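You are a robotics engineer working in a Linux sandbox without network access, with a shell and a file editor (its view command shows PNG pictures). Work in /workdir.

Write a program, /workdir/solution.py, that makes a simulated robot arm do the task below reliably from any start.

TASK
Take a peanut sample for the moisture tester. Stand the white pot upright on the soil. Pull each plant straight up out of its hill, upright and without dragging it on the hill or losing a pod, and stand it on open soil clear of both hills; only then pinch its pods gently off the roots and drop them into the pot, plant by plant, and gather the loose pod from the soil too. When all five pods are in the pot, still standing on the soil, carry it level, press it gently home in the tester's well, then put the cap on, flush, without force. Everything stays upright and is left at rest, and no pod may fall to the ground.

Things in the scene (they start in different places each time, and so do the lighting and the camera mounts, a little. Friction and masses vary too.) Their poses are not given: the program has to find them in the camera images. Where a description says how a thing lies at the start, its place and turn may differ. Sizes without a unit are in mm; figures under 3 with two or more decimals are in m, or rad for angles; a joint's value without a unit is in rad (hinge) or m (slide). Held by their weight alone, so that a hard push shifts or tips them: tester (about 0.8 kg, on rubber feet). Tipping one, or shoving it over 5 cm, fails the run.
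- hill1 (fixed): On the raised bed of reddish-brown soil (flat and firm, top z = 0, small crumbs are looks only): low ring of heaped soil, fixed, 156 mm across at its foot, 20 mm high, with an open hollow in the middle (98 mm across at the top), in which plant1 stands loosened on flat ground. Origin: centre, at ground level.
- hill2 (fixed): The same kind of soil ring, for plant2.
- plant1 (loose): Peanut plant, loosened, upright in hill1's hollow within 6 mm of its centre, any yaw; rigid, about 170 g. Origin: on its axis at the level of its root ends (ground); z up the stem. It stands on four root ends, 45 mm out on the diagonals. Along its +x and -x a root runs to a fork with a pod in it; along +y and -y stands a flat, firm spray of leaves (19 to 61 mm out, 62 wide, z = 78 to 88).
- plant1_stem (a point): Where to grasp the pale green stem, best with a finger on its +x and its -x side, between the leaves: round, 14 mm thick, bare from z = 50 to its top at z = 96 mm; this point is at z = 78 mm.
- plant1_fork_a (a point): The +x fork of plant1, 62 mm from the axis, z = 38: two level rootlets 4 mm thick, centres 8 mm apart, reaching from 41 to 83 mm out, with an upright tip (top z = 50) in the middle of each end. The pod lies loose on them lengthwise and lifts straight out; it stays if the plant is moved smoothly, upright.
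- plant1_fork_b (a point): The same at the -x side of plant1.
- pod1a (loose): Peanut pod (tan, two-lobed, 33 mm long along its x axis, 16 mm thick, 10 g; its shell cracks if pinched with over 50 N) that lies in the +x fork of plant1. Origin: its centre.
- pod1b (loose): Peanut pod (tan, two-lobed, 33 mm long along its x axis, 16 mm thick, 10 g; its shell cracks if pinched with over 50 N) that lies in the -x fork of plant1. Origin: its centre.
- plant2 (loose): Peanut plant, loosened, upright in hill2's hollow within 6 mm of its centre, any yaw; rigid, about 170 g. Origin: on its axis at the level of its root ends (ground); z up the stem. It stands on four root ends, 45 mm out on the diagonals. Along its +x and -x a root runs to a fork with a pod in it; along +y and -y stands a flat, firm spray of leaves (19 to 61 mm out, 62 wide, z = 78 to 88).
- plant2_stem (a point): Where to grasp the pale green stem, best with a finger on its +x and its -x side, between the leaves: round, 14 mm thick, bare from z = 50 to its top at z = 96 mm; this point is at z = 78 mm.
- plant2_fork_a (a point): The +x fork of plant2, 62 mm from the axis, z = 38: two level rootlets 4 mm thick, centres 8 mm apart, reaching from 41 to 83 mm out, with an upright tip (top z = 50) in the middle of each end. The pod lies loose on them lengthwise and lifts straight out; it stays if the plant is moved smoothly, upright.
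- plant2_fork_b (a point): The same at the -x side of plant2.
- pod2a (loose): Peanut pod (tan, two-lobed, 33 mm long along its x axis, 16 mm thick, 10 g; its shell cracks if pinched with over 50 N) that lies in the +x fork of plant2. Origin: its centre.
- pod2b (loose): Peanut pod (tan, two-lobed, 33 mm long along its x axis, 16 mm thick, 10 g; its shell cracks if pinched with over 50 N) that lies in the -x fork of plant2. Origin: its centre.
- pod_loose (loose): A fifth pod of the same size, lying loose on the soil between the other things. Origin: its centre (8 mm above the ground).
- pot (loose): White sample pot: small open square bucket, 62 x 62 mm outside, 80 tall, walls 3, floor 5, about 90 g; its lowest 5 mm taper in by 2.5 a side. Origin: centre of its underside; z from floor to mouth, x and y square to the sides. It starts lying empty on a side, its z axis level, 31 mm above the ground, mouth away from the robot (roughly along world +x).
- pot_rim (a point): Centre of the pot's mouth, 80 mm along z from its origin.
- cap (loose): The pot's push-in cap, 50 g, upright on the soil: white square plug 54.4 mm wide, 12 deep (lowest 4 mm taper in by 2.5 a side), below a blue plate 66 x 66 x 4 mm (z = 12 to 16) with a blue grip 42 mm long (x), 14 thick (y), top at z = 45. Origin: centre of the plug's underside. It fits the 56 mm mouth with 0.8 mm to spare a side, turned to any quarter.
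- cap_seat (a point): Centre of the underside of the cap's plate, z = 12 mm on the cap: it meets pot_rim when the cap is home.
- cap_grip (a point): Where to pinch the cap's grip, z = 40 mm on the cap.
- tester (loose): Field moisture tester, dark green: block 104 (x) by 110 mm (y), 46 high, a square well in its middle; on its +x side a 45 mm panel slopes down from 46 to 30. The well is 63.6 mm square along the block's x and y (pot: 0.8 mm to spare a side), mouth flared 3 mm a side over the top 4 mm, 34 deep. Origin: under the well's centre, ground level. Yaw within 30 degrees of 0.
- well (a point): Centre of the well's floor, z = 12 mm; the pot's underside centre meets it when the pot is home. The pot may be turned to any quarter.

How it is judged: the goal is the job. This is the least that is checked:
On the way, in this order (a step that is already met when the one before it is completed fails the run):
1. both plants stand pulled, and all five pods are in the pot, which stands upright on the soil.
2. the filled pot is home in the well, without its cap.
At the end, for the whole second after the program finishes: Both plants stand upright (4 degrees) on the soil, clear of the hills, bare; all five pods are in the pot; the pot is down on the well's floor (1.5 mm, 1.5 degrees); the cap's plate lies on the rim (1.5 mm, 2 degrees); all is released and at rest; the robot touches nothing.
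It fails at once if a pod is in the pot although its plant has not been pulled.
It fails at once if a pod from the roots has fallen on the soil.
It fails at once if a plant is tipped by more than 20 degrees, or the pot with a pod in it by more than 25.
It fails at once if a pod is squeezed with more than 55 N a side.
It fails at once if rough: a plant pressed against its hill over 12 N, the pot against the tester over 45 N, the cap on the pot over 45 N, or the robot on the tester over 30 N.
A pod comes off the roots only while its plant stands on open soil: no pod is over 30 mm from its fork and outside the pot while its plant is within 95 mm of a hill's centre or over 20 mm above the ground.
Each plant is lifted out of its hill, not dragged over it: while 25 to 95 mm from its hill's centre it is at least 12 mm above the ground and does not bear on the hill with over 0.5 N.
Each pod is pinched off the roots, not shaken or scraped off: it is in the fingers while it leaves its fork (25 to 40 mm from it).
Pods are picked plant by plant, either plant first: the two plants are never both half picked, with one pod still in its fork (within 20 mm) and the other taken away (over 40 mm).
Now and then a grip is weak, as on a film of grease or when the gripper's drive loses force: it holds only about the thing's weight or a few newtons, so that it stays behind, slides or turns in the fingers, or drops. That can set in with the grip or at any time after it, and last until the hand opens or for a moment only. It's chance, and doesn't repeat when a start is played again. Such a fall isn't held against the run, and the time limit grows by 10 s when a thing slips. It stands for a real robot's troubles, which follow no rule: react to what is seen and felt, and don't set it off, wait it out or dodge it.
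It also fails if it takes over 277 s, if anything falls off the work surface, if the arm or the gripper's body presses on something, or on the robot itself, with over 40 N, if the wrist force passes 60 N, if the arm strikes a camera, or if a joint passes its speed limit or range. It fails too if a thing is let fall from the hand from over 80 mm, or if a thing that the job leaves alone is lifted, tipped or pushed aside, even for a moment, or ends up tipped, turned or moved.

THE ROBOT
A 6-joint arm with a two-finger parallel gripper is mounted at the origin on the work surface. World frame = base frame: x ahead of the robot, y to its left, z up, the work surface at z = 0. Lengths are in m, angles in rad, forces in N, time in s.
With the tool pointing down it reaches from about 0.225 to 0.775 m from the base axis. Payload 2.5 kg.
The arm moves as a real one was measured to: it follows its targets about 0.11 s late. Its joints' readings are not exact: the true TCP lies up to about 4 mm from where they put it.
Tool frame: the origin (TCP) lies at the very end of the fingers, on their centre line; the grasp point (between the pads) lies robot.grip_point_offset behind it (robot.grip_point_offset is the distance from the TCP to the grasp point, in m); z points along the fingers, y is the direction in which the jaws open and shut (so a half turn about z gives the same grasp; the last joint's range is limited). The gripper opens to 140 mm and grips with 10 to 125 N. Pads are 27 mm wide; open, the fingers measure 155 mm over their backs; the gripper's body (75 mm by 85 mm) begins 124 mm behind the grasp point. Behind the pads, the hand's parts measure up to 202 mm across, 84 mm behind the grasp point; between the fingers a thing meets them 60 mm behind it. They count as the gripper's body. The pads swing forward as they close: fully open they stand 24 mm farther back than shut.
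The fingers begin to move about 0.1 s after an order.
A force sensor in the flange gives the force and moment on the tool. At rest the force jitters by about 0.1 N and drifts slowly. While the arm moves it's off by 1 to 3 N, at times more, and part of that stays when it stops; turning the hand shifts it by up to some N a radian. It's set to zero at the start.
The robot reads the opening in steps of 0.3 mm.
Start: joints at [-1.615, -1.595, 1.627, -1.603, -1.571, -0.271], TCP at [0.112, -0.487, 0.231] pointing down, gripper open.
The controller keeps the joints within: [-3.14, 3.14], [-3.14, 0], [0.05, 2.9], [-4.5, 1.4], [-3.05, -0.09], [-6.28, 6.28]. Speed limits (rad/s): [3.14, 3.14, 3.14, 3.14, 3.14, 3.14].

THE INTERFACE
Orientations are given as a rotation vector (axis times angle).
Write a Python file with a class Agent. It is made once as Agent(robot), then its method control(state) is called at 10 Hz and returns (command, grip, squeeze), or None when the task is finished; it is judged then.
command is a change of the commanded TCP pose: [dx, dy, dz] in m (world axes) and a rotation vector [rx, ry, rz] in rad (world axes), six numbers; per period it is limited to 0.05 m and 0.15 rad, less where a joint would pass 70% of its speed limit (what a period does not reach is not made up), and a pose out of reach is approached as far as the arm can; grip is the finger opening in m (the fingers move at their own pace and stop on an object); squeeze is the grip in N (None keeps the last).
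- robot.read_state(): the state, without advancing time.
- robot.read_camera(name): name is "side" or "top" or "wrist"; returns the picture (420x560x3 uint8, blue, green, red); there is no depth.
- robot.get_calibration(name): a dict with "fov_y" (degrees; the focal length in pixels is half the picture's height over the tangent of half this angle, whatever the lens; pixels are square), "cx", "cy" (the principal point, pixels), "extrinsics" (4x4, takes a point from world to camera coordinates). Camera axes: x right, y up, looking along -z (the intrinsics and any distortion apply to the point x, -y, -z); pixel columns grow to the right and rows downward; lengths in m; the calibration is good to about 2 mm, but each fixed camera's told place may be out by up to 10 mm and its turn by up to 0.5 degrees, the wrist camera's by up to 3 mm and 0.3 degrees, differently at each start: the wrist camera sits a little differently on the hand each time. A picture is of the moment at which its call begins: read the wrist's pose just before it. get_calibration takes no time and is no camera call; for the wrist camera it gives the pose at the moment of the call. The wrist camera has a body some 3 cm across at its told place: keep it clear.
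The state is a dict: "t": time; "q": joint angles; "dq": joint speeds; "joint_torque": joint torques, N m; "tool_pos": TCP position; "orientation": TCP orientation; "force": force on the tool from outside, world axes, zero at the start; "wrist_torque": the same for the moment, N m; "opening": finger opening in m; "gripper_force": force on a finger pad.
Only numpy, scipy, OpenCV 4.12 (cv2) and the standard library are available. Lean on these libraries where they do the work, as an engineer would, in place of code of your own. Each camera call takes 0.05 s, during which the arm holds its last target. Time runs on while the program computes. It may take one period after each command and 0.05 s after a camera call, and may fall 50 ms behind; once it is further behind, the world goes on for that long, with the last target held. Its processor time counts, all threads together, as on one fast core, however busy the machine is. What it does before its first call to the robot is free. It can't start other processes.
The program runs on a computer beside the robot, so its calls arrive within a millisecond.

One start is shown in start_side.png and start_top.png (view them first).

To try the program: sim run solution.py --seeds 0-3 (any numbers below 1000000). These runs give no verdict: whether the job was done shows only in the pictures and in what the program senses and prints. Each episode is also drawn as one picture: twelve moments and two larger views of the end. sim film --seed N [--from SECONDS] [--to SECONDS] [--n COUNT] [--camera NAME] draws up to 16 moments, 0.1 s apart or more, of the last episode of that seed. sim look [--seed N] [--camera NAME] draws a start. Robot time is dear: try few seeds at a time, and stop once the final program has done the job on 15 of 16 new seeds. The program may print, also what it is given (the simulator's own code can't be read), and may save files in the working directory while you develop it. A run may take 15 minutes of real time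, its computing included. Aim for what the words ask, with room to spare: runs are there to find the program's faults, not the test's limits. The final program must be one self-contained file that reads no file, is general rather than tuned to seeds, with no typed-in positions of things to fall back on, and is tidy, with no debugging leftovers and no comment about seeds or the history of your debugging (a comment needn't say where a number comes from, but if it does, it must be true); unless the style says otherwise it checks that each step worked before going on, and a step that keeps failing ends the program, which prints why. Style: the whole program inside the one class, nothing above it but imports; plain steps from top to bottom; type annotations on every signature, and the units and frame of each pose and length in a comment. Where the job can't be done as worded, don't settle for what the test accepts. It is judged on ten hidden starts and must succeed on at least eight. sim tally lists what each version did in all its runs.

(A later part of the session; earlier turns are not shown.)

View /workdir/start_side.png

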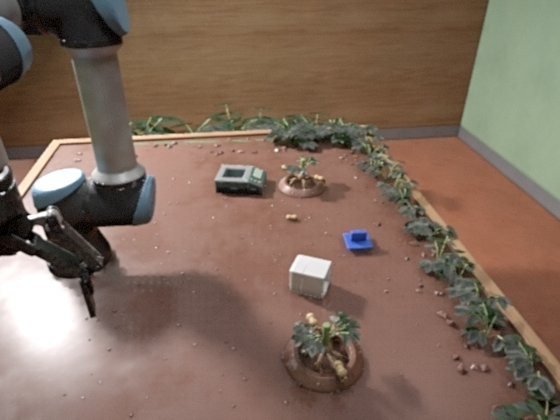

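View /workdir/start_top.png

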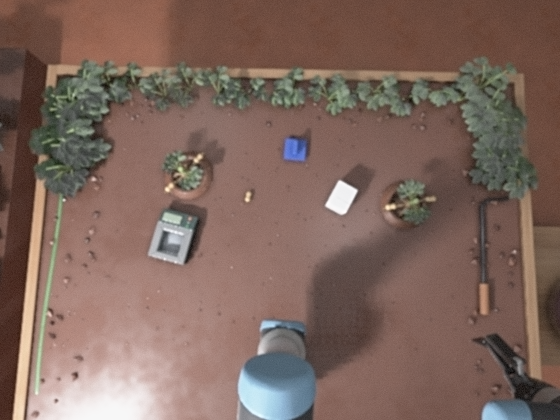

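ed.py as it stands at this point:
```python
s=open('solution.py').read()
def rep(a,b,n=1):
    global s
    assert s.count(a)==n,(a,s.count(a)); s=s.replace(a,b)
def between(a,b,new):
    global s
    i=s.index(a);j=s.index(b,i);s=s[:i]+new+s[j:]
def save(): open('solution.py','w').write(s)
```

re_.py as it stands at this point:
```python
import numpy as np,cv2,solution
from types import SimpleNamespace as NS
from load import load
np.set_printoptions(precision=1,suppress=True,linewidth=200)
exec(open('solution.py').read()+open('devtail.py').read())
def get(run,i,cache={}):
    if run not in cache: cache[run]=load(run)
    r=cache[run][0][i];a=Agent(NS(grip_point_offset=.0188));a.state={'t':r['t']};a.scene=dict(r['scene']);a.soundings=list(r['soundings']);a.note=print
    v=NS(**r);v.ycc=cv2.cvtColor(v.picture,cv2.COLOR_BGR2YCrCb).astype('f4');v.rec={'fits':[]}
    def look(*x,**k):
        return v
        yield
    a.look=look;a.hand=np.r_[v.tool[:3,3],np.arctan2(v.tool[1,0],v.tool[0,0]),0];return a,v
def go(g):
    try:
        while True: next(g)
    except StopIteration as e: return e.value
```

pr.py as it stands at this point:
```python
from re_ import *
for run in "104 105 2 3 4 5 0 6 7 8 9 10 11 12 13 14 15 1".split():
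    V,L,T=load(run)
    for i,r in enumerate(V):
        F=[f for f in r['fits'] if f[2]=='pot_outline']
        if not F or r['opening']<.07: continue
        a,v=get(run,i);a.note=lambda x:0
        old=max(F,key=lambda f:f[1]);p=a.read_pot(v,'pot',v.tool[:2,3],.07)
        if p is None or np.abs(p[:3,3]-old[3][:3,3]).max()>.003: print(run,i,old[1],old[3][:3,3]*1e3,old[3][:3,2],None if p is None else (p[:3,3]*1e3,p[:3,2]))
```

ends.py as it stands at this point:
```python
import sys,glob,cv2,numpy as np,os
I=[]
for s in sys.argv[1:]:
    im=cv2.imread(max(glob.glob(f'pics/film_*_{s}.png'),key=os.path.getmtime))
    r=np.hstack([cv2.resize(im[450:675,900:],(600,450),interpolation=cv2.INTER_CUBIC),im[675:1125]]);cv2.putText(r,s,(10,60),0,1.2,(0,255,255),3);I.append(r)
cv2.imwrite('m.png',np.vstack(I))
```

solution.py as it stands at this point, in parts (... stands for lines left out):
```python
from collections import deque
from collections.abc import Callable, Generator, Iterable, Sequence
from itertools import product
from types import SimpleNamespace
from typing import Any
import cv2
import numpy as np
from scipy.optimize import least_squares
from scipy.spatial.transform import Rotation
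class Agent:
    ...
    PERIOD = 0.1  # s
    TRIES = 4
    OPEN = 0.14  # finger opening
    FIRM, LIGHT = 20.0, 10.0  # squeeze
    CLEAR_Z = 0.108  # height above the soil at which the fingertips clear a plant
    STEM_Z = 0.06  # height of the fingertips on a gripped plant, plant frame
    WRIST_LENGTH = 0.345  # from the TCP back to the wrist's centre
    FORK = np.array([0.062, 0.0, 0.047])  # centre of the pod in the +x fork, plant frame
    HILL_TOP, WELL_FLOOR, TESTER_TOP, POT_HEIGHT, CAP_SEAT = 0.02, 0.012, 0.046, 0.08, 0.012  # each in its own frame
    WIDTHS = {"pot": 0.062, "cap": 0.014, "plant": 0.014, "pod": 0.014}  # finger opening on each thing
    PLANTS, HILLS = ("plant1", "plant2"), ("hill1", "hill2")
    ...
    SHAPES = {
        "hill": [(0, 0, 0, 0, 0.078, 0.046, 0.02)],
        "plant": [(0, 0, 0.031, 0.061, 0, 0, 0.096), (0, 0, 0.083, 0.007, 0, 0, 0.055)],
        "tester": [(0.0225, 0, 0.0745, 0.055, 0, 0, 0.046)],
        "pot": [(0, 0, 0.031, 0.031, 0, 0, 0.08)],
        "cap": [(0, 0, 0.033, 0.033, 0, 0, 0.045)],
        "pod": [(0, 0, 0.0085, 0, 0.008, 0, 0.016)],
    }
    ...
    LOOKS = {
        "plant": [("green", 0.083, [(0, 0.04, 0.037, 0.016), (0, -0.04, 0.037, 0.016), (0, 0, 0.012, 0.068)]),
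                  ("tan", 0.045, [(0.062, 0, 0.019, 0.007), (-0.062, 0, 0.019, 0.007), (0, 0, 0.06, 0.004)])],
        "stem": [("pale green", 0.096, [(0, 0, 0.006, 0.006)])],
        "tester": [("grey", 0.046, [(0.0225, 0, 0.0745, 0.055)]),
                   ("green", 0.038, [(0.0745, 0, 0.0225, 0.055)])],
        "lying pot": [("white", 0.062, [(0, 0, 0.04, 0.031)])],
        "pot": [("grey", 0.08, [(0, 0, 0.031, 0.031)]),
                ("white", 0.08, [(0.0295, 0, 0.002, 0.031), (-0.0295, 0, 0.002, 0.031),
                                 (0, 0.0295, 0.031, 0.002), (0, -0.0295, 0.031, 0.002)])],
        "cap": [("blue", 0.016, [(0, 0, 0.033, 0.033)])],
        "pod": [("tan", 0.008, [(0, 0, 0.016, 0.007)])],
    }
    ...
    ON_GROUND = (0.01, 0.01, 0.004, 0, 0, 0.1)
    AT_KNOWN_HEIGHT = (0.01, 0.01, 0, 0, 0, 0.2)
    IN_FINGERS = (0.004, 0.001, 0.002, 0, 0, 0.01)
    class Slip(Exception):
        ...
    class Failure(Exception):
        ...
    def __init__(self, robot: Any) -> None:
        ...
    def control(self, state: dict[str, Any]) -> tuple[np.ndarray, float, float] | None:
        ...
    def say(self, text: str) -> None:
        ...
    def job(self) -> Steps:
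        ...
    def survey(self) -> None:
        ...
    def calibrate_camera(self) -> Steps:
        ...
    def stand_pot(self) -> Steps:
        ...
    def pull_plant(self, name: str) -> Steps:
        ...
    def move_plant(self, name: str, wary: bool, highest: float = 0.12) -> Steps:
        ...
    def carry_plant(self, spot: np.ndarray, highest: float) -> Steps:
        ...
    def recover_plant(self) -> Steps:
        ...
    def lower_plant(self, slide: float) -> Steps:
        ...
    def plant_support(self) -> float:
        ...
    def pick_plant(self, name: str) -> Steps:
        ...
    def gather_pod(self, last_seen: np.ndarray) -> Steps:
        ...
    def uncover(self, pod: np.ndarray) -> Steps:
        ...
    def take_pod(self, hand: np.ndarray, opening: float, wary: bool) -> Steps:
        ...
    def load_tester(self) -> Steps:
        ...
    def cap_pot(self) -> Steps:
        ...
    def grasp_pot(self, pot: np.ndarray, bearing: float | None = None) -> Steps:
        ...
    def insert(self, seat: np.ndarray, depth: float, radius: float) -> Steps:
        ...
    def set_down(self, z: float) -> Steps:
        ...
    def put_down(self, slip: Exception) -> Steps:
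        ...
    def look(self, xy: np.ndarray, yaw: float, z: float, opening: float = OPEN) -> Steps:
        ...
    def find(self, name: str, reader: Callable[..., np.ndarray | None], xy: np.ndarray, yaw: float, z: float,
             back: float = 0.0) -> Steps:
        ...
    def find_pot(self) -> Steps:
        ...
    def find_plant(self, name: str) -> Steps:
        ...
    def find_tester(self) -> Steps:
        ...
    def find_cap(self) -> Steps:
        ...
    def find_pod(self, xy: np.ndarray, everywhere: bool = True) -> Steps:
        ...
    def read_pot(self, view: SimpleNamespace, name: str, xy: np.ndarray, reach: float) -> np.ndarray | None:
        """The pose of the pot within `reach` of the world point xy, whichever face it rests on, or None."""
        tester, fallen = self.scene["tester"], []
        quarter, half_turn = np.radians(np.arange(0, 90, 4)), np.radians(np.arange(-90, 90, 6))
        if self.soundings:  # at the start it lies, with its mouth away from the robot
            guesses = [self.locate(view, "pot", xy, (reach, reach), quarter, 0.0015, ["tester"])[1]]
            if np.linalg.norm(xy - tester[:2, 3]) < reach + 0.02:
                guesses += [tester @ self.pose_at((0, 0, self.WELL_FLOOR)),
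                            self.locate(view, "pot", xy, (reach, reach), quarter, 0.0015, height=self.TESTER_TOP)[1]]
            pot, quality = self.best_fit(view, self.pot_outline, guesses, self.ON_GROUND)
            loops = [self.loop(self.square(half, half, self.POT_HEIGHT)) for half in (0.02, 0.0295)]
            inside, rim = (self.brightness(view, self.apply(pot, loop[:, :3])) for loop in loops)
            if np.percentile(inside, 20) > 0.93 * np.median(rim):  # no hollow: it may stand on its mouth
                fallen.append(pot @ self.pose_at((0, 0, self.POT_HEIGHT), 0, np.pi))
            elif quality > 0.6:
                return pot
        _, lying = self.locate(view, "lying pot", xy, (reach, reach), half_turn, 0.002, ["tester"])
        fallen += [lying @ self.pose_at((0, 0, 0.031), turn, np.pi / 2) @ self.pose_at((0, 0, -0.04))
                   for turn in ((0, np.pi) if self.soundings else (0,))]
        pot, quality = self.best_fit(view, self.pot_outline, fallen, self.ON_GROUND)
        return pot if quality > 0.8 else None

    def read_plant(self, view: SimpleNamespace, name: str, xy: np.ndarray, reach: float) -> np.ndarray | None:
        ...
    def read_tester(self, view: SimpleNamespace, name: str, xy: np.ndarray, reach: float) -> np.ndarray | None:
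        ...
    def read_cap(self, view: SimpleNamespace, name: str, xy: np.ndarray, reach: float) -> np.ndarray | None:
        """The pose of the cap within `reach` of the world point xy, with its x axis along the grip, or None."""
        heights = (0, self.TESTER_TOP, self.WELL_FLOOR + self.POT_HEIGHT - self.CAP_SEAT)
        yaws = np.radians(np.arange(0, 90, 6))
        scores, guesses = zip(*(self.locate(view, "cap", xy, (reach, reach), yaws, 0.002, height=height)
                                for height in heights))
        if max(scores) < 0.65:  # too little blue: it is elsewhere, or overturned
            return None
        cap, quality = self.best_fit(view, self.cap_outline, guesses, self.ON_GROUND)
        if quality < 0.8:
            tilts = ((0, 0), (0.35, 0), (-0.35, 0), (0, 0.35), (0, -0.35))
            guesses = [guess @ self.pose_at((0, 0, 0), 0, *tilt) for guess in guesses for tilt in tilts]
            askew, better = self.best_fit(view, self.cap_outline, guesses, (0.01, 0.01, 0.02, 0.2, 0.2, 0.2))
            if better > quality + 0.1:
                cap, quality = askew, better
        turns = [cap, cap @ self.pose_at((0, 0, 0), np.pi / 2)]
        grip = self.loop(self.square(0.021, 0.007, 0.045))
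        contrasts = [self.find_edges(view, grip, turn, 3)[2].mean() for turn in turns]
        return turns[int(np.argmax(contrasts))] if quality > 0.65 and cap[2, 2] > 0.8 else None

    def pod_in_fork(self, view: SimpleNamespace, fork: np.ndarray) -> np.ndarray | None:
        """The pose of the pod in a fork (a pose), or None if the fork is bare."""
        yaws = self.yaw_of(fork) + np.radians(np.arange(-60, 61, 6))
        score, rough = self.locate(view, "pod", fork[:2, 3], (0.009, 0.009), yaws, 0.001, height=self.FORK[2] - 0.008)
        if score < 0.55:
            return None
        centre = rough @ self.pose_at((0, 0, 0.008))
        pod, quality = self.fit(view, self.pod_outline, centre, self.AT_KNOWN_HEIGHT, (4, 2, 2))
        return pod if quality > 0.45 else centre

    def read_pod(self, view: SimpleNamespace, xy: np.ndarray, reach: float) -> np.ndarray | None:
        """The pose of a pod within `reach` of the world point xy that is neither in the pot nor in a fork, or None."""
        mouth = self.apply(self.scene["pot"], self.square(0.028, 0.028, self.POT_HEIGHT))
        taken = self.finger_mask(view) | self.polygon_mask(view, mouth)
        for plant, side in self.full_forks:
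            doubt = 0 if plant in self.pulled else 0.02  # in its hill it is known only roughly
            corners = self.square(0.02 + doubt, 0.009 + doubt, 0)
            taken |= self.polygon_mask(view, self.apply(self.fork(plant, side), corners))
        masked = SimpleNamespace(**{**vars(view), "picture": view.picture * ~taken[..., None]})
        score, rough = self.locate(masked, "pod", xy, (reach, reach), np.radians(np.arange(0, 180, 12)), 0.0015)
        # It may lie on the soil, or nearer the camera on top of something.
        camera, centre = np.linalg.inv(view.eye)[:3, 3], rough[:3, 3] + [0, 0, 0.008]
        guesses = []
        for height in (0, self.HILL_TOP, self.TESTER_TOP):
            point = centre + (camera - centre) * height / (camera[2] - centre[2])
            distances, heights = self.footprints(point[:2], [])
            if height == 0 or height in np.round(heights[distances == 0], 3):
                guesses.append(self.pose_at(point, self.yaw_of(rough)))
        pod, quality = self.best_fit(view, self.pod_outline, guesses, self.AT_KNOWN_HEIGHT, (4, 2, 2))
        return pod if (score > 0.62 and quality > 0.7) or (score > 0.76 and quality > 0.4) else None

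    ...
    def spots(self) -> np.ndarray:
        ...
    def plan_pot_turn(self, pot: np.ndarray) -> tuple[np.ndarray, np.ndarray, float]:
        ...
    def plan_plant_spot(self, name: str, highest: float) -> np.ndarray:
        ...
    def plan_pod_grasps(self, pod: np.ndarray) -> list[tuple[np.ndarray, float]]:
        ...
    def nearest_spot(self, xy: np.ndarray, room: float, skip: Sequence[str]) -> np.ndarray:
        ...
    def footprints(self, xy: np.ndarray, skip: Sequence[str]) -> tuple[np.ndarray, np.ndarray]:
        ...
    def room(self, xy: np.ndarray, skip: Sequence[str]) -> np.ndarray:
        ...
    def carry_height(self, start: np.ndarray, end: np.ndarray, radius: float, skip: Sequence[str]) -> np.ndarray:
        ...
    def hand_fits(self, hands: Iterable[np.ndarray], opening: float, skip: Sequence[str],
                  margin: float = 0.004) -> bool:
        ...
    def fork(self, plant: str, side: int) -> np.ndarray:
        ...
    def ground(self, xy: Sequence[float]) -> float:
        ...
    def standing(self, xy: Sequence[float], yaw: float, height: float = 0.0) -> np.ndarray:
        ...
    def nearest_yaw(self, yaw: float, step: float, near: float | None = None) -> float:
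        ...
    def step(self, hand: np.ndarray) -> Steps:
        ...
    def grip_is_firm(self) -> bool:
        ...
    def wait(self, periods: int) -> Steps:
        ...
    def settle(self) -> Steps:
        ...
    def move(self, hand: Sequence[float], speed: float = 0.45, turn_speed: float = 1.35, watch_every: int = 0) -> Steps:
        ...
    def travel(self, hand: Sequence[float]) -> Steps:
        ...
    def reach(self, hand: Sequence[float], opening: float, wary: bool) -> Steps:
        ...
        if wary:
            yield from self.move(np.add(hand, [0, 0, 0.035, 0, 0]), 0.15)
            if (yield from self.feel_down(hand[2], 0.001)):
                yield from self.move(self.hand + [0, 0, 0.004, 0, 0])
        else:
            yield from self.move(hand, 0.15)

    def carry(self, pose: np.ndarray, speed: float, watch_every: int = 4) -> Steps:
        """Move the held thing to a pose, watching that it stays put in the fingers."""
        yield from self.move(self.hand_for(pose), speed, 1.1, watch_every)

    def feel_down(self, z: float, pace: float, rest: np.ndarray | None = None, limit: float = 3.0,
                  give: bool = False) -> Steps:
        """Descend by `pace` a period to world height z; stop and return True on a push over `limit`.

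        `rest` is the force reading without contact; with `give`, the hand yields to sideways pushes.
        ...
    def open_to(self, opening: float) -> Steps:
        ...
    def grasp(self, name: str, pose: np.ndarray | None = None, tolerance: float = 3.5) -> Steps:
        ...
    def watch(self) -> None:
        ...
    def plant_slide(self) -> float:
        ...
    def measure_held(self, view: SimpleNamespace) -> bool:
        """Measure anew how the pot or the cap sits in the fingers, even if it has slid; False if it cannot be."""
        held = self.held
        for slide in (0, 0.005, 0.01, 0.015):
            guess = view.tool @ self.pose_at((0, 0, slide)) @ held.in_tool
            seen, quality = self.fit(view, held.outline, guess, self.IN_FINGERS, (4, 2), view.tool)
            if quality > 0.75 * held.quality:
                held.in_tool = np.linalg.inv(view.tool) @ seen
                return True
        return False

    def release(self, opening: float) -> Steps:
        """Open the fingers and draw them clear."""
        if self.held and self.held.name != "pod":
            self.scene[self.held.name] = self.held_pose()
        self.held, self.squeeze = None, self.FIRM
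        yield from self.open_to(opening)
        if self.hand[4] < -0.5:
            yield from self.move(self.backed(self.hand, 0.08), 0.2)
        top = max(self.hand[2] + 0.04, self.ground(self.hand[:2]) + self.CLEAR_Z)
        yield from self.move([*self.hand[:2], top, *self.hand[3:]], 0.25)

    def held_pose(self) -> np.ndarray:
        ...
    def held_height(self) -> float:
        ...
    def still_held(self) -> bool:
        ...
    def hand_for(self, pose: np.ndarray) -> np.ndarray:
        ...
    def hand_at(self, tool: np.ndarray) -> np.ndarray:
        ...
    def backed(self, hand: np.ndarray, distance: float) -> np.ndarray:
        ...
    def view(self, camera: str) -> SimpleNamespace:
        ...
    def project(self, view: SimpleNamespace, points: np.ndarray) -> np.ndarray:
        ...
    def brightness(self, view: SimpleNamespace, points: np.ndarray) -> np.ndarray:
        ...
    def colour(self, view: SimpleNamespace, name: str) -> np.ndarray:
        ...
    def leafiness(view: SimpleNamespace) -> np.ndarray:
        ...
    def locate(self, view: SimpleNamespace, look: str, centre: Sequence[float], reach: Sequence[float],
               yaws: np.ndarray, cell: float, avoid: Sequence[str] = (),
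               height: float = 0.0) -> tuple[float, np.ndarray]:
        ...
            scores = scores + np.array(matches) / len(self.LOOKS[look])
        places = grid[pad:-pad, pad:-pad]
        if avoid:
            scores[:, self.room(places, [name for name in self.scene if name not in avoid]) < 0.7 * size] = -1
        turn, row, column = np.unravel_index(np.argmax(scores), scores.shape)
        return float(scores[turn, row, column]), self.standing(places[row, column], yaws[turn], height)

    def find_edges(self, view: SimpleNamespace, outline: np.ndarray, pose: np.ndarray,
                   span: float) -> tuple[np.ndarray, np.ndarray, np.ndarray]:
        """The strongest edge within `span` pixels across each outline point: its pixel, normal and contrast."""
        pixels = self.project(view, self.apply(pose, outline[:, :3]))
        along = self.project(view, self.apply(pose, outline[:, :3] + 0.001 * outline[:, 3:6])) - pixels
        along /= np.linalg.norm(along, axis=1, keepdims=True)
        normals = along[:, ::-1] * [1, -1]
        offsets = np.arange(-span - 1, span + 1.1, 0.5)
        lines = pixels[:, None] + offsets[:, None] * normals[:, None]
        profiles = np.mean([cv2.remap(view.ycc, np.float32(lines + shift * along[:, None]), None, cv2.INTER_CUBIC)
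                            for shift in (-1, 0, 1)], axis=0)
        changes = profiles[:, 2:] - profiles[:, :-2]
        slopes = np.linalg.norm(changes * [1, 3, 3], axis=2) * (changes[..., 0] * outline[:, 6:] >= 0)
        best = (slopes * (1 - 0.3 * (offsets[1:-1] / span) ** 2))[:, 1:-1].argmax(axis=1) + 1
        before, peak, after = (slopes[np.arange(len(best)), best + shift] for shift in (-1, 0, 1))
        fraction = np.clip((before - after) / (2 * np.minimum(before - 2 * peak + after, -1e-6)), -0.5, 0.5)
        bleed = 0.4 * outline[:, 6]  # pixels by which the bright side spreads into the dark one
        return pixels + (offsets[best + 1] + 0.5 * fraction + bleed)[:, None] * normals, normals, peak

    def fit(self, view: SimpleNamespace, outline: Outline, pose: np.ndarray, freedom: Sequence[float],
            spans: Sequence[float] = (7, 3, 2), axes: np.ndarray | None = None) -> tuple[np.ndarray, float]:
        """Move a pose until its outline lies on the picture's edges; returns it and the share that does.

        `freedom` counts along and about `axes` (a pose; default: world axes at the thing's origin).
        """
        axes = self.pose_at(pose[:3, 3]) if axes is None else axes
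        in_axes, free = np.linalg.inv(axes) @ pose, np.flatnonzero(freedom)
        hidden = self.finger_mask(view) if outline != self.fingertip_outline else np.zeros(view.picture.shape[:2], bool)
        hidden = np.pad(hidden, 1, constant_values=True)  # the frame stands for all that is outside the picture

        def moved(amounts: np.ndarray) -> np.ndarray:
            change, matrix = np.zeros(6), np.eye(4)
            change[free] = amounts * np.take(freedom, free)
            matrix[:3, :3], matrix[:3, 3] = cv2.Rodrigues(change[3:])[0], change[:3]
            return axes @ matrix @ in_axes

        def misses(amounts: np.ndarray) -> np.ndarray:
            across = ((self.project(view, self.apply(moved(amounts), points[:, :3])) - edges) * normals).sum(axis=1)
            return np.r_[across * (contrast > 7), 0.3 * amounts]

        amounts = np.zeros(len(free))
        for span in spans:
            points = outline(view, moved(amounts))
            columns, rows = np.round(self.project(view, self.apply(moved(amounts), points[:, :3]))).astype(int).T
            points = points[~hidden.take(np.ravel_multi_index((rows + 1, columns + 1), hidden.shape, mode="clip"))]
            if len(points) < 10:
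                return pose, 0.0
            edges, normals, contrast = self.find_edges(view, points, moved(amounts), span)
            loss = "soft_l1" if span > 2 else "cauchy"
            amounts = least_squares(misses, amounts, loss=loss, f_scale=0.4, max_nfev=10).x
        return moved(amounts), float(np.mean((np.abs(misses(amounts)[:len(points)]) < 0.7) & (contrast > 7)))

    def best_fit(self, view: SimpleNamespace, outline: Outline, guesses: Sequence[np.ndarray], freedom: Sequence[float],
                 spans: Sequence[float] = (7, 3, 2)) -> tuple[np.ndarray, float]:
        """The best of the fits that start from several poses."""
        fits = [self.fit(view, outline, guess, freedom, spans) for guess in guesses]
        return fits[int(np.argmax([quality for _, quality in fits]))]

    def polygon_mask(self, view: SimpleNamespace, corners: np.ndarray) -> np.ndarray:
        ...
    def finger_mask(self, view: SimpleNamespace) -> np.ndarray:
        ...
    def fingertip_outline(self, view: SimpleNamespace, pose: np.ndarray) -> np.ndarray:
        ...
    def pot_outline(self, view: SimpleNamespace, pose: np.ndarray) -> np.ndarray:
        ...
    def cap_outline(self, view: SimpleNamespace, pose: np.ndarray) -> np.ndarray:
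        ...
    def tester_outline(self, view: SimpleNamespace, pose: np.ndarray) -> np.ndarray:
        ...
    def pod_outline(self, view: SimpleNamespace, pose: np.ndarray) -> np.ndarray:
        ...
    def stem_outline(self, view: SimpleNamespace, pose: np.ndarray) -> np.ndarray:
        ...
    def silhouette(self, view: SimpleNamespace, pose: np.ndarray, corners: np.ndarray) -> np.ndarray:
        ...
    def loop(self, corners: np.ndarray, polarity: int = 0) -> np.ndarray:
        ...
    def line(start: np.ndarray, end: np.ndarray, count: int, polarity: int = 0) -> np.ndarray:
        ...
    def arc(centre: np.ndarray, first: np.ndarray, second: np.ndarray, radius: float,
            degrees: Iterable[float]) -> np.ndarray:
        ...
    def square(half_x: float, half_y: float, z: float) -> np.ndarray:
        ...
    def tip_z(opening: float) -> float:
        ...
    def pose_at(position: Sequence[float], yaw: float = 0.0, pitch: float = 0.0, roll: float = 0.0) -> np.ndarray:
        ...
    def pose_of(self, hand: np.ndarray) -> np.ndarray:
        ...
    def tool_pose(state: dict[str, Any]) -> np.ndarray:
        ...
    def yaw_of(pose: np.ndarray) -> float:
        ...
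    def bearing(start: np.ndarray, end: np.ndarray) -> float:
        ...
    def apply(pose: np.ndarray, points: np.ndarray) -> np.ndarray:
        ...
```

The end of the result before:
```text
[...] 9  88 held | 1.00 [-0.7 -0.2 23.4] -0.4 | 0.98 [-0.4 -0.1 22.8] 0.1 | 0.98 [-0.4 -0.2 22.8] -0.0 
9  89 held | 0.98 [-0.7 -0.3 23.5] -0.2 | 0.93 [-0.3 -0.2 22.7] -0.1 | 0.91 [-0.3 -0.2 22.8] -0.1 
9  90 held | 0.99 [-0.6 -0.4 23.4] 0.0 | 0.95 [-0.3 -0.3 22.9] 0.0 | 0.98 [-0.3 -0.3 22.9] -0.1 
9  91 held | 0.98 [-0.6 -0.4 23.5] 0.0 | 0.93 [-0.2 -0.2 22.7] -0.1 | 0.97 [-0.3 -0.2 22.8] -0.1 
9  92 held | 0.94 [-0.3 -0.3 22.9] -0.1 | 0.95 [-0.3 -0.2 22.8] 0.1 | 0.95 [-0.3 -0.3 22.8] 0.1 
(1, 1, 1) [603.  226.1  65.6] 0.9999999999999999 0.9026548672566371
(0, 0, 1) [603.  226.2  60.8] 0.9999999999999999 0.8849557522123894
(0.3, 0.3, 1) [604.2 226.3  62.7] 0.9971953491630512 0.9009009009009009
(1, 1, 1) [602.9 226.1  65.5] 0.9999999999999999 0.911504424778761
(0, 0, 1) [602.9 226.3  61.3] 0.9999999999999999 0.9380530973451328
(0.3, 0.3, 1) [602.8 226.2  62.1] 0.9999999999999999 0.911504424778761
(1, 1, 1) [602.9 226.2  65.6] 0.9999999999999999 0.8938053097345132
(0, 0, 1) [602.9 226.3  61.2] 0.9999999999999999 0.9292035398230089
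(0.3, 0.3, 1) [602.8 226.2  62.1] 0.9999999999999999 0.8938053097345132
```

```bash
cd /workdir && python3 - <<'P'
from ed import *
rep('''pose: np.ndarray,
                   span: float) -> tuple[np.ndarray, np.ndarray, np.ndarray]:
        """The strongest edge within `span` pixels across each outline point: its pixel, normal and contrast."""
''','''pose: np.ndarray, span: float,
                   by_blue: bool = False) -> tuple[np.ndarray, np.ndarray, np.ndarray]:
        """The strongest edge within `span` pixels across each outline point: its pixel, normal and contrast.

        With `by_blue`, only changes in blueness count, so that the edges of other things close by do not.
        """
''')
rep('''        slopes = np.linalg.norm(changes * [1, 3, 3], axis=2) * (changes[..., 0] * outline[:, 6:] >= 0)
''','''        slopes = np.linalg.norm(changes * ([0, 0, 3] if by_blue else [1, 3, 3]), axis=2)
        slopes *= changes[..., 0] * outline[:, 6:] >= 0
''')
rep('self.find_edges(view, points, moved(amounts), span)','self.find_edges(view, points, moved(amounts), span, outline == self.cap_outline)')
between('''        for slide in (0, 0.005, 0.01, 0.015):''','''    def release(''','''        guesses = [view.tool @ self.pose_at((0, 0, slide)) @ held.in_tool for slide in (0, 0.005, 0.01, 0.015)]
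        seen, quality = self.best_fit(view, held.outline, guesses, self.IN_FINGERS, (4, 2), view.tool)
        if quality < 0.75 * held.quality:
            return False
        held.in_tool = np.linalg.inv(view.tool) @ seen
        return True

''')
rep('''                 spans: Sequence[float] = (7, 3, 2)) -> tuple[np.ndarray, float]:
        """The best of''','''                 spans: Sequence[float] = (7, 3, 2), axes: np.ndarray | None = None) -> tuple[np.ndarray, float]:
        """The best of''')
rep('self.fit(view, outline, guess, freedom, spans) for','self.fit(view, outline, guess, freedom, spans, axes) for')
save()
P
awk 'length>120' solution.py; python3 - <<'P'
from re_ import *
import time
for run in "1 2 3 4 5 13 14 15 9 104 105".split():
    V=load(run)[0]
    for i,r in enumerate(V):
        F=[f for f in r['fits'] if f[2] in('cap_outline','pot_outline')]
        if not F: continue
        a,v=get(run,i);a.note=lambda x:0;inv=np.linalg.inv(v.tool)
        if v.opening>.07:
            if F[0][2]=='cap_outline':
                p=a.read_cap(v,'cap',v.tool[:2,3],.07);print(run,i,None if p is None else (p[:3,3]*1e3,round(p[2,2],4),round(np.degrees(a.yaw_of(p)))))
        else:
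            o=getattr(a,F[0][2]);p,q=a.fit(v,o,F[0][3],a.IN_FINGERS,(4,2),v.tool)
            if q<.6: continue
            a.held=NS(outline=o,in_tool=inv@p,quality=q);t=time.time();ok=a.measure_held(v);d=(a.held.in_tool-inv@p)[:3,3]*1e3
            if not ok or abs(d).max()>.7: print('   held',run,i,ok,d,q)
print(time.time()-t)
P
```

```text
1 54 (array([613. ,  20.1,   0.6]), np.float64(1.0), 1)
   held 1 62 True [-0.3 -0.1  1.4] 0.9642857142857143
   held 1 63 True [-0.4 -0.   2.3] 0.9411764705882353
1 64 (array([642.3, 210. ,  78.1]), np.float64(1.0), 153)
2 70 (array([624.2,  11.2,  -2.3]), np.float64(1.0), -178)
   held 2 74 True [-0.2  0.   1.2] 0.9418604651162791
   held 2 75 True [-0.4 -0.   2.2] 0.9418604651162791
   held 2 77 True [-0.2 -0.1  1.5] 0.9647058823529412
2 78 (array([599.1, 224.6,  76.3]), np.float64(1.0), 9)
3 66 (array([640.5,  -4.2,  -2.9]), np.float64(1.0), 31)
   held 3 67 True [-0.5 -0.2  3. ] 0.8863636363636364
   held 3 68 True [-0.2 -0.1  1. ] 0.8735632183908046
3 74 (array([624.4, 200.5,  75.3]), np.float64(1.0), 68)
   held 4 7 True [ 0.8 -0.6 -1. ] 0.6545454545454545
4 71 (array([654.2,  60.3,  -2.6]), np.float64(1.0), 153)
   held 4 73 True [-0.4  0.   2.3] 0.9529411764705882
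4 84 (array([ 554.7, -395.3,   75.7]), np.float64(1.0), 3)
5 69 (array([628.3,  12.9,  -2.1]), np.float64(1.0), 165)
   held 5 72 True [-0.3  0.   1.9] 0.9404761904761905
   held 5 74 True [-0.2  0.   1. ] 0.9285714285714286
5 78 (array([609.9, 197.4,  76.2]), np.float64(1.0), 29)
   held 13 8 True [-0.1 -1.   1.1] 0.7916666666666666
13 23 (array([623.4, -23.4,  -2.2]), np.float64(1.0), 20)
13 28 (array([619.8,  46.4,   1.3]), np.float64(1.0), 25)
   held 13 31 True [-0.3  0.1  2.1] 0.8953488372093024
13 33 (array([629.8,  59. ,  -1.3]), np.float64(1.0), 38)
   held 13 39 True [-0.3 -0.1  1.8] 0.9534883720930233
13 40 (array([608.2, 197.9,  76.4]), np.float64(1.0), 28)
14 30 (array([645.2, -19.8,  -1.8]), np.float64(1.0), 15)
14 38 None
14 39 None
14 40 None
15 27 (array([657.2,  82.3,  -2.4]), np.float64(1.0), 148)
   held 15 36 True [ 0.2  0.2 -0.8] 0.9534883720930233
15 40 (array([ 549.4, -387.4,   76. ]), np.float64(1.0), 118)
9 83 (array([712.4,  25.8,  -3.5]), np.float64(1.0), 160)
   held 9 91 True [-0.2 -0.   1.2] 0.9534883720930233
   held 104 22 True [ 0.   0.9 -0.1] 0.6283783783783784
   held 105 18 True [ 0.4 -0.2 -0.7] 0.6973684210526315
   held 105 27 True [ 0.6 -0.3 -1.1] 0.6470588235294118
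0.12983298301696777
```

```bash
cd /workdir && python3 - <<'P'
from ed import *
rep('''        """The best of the fits that start from several poses."""''','''        """The best of the fits that start from several poses, fitted once more to free it from its start."""''')
rep('''        return fits[int(np.argmax([quality for _, quality in fits]))]
''','''        best = fits[int(np.argmax([quality for _, quality in fits]))][0]
        return self.fit(view, outline, best, freedom, (3, 2), axes)
''')
save()
P
cat > pm.py <<'P'
from re_ import *
import time
for run in "1 2 3 4 5 13 14 15 9 104 105".split():
    V=load(run)[0]
    for i,r in enumerate(V):
        F=[f for f in r['fits'] if f[2] in('cap_outline','pot_outline')]
        if not F: continue
        a,v=get(run,i);a.note=lambda x:0;inv=np.linalg.inv(v.tool)
        if v.opening>.07:
            if F[0][2]=='cap_outline':
                p=a.read_cap(v,'cap',v.tool[:2,3],.07);print(run,i,None if p is None else (p[:3,3]*1e3,round(p[2,2],4),round(np.degrees(a.yaw_of(p)))))
        else:
            o=getattr(a,F[0][2]);p,q=a.fit(v,o,F[0][3],a.IN_FINGERS,(4,2),v.tool)
            if q<.6: continue
            a.held=NS(outline=o,in_tool=inv@p,quality=q);t=time.time();ok=a.measure_held(v);d=(a.held.in_tool-inv@p)[:3,3]*1e3
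            if not ok or abs(d).max()>.7: print('   held',run,i,ok,d,q)
print(time.time()-t)
for run in "2 3 4 5 0 6 7 8 9 11 1".split():
    V=load(run)[0];o=[]
    for i,r in enumerate(V):
        F=[f for f in r['fits'] if f[2]=='pod_outline']
        if F and r['opening']>.1:
            a,v=get(run,i);a.note=lambda x:0;f=max(F,key=lambda f:f[1]);p,q=a.best_fit(v,a.pod_outline,[f[4]],a.AT_KNOWN_HEIGHT,(4,2,2));o.append(f"{f[1]:.2f}>{q:.2f}({1e3*np.abs(p-f[3])[:3,3].max():.1f})")
    print(run,*o)
P
python3 pm.py; python3 pr.py
```

```text
1 54 (array([613. ,  20.1,   0.4]), np.float64(1.0), 1)
1 64 (array([642.3, 209.9,  78.2]), np.float64(1.0), 153)
2 70 (array([624.2,  11.2,  -2.3]), np.float64(1.0), -178)
2 78 (array([599.1, 224.6,  76.3]), np.float64(1.0), 9)
3 66 (array([640.5,  -4.2,  -2.9]), np.float64(1.0), 31)
3 74 (array([624.4, 200.5,  75.3]), np.float64(1.0), 68)
   held 4 7 True [ 0.8 -0.3 -1.2] 0.6545454545454545
4 71 (array([654.2,  60.3,  -2.7]), np.float64(1.0), 153)
4 84 (array([ 554.9, -395.3,   76.4]), np.float64(1.0), 3)
5 69 (array([628.3,  12.9,  -2.1]), np.float64(1.0), 165)
5 78 (array([609.9, 197.4,  76.2]), np.float64(1.0), 29)
13 23 (array([623.4, -23.4,  -2.2]), np.float64(1.0), 20)
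13 28 (array([619.3,  46.4,  -1.6]), np.float64(1.0), 25)
13 33 (array([629.7,  58.9,  -1.4]), np.float64(1.0), 38)
13 40 (array([608.2, 197.9,  76.4]), np.float64(1.0), 28)
14 30 (array([645.2, -19.8,  -1.7]), np.float64(1.0), 15)
14 38 None
14 39 None
14 40 None
15 27 (array([657.2,  82.3,  -2.4]), np.float64(1.0), 148)
15 40 (array([ 549.4, -387.4,   76. ]), np.float64(1.0), 118)
9 83 (array([712.4,  25.8,  -3.5]), np.float64(1.0), 160)
0.19362711906433105
2 0.96>0.93(0.0)
3 0.87>0.87(0.0)
4 0.91>0.91(0.0)
5 0.91>0.91(0.0)
0 0.89>0.89(0.0) 0.80>0.83(0.0) 0.80>0.78(0.0) 0.89>0.89(0.0) 0.57>0.50(0.1) 0.67>0.59(1.2) 0.59>0.78(1.5) 0.50>0.57(0.3) 0.57>0.57(0.1) 0.41>0.39(0.2) 0.00>0.00(0.0) 0.00>0.00(0.0) 0.42>0.42(0.4) 0.59>0.54(0.2) 0.48>0.59(0.8) 0.74>0.78(0.0) 0.93>0.91(0.0) 0.91>0.89(0.0) 0.91>0.89(0.0) 0.89>0.93(0.0) 0.89>0.87(0.0)
6 0.93>0.93(0.0) 0.54>0.43(0.5) 1.00>1.00(0.0) 1.00>1.00(0.0)
7 0.87>0.87(0.0) 0.93>0.93(0.0) 0.89>0.87(0.0)
8 0.87>0.87(0.0)
9 0.91>0.93(0.0) 0.91>0.91(0.0) 0.93>0.93(0.0) 0.96>1.00(0.0) 0.96>0.96(0.0)
11 0.85>0.85(0.0)
1 0.83>0.80(0.0) 0.96>0.96(0.0) 0.89>0.89(0.0)
104 18 0.7452830188679245 [292.5 365.1 -16.5] [0. 0. 1.] (array([289.7, 359.5,  -2.1]), array([0., 0., 1.]))
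104 30 0.9512195121951219 [433.9 371.   -4.2] [0. 0. 1.] (array([436.4, 369.4,   9.3]), array([0., 0., 1.]))
104 35 0.9512195121951219 [433.7 370.8  -4.3] [0. 0. 1.] (array([436.2, 369.2,   9.3]), array([0., 0., 1.]))
105 20 0.9512195121951219 [ 561.7 -372.6   -4.3] [0. 0. 1.] (array([ 558.9, -377.8,    9.1]), array([0., 0., 1.]))
12 24 0.3017241379310345 [521.3 224.2   7.7] [-1.   0.2  0. ] None
12 25 0.30392156862745096 [504.  149.5 -18.4] [0. 0. 1.] None
12 26 0.3103448275862069 [501.1 163.2   4.2] [0. 0. 1.] None
```

```bash
cd /workdir && md5sum solution.py && sim run solution.py --seeds 118-121 2>&1 | tee f118.txt | grep -v "drawn"; python3 ends.py 118 119 120 121
```

View /workdir/m.png

```text
ad8a6c73bc7d93bbc488dd5971ac4dcc  solution.py
seed 118: ran (118.72 s, 2.62 s of it while the program computed)
  peaks (forces smoothed over 0.04 s; joint_speed as a share of its limit): {'wrist_N': 8.0, 'joint_speed': 0.42}
  printed:
      15.2 s  the pot stands upright
      23.2 s  pod 1 is in the pot
      37.4 s  plant2 stands on open soil
      42.7 s  pod has left the fingers
      50.2 s  pod 2 is in the pot
      58.2 s  pod 3 is in the pot
      71.7 s  plant1 stands on open soil
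      80.5 s  pod 4 is in the pot
      88.3 s  pod 5 is in the pot
     104.4 s  the pot is home in the well
     117.4 s  the cap is on
     117.4 s  done: five pods in the capped pot, home in the tester
seed 119: ran (123.7 s, 3.95 s of it while the program computed)
  peaks (forces smoothed over 0.04 s; joint_speed as a share of its limit): {'wrist_N': 10.1, 'joint_speed': 0.42}
  printed:
      19.0 s  the pot stands upright
      28.0 s  pod 1 is in the pot
      44.2 s  plant2 stands on open soil
      53.9 s  pod 2 is in the pot
      62.7 s  pod 3 is in the pot
      75.8 s  plant1 stands on open soil
      84.3 s  pod 4 is in the pot
      91.3 s  pod 5 is in the pot
     107.7 s  the pot is home in the well
     122.3 s  the cap is on
     122.3 s  done: five pods in the capped pot, home in the tester
seed 120: ran (120.35 s, 2.65 s of it while the program computed)
  peaks (forces smoothed over 0.04 s; joint_speed as a share of its limit): {'wrist_N': 12.13, 'joint_speed': 0.43}
  printed:
      18.2 s  the pot stands upright
      26.9 s  pod 1 is in the pot
      41.0 s  plant2 stands on open soil
      46.0 s  pod has left the fingers
      54.1 s  pod 2 is in the pot
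      62.9 s  pod 3 is in the pot
      76.6 s  plant1 stands on open soil
      84.6 s  pod 4 is in the pot
      91.1 s  pod 5 is in the pot
     104.7 s  the pot is home in the well
     119.0 s  the cap is on
     119.0 s  done: five pods in the capped pot, home in the tester
seed 121: ran (115.67 s, 2.38 s of it while the program computed)
  peaks (forces smoothed over 0.04 s; joint_speed as a share of its limit): {'wrist_N': 10.17, 'joint_speed': 0.42}
  printed:
      16.9 s  the pot stands upright
      26.1 s  pod 1 is in the pot
      32.8 s  plant1 has slipped in the fingers
      42.4 s  plant1 stands on open soil
      51.4 s  pod 2 is in the pot
      59.3 s  pod 3 is in the pot
      73.8 s  plant2 stands on open soil
      82.7 s  pod 4 is in the pot
      90.2 s  pod 5 is in the pot
     103.1 s  the pot is home in the well
     114.3 s  the cap is on
     114.3 s  done: five pods in the capped pot, home in the tester
4 run
```

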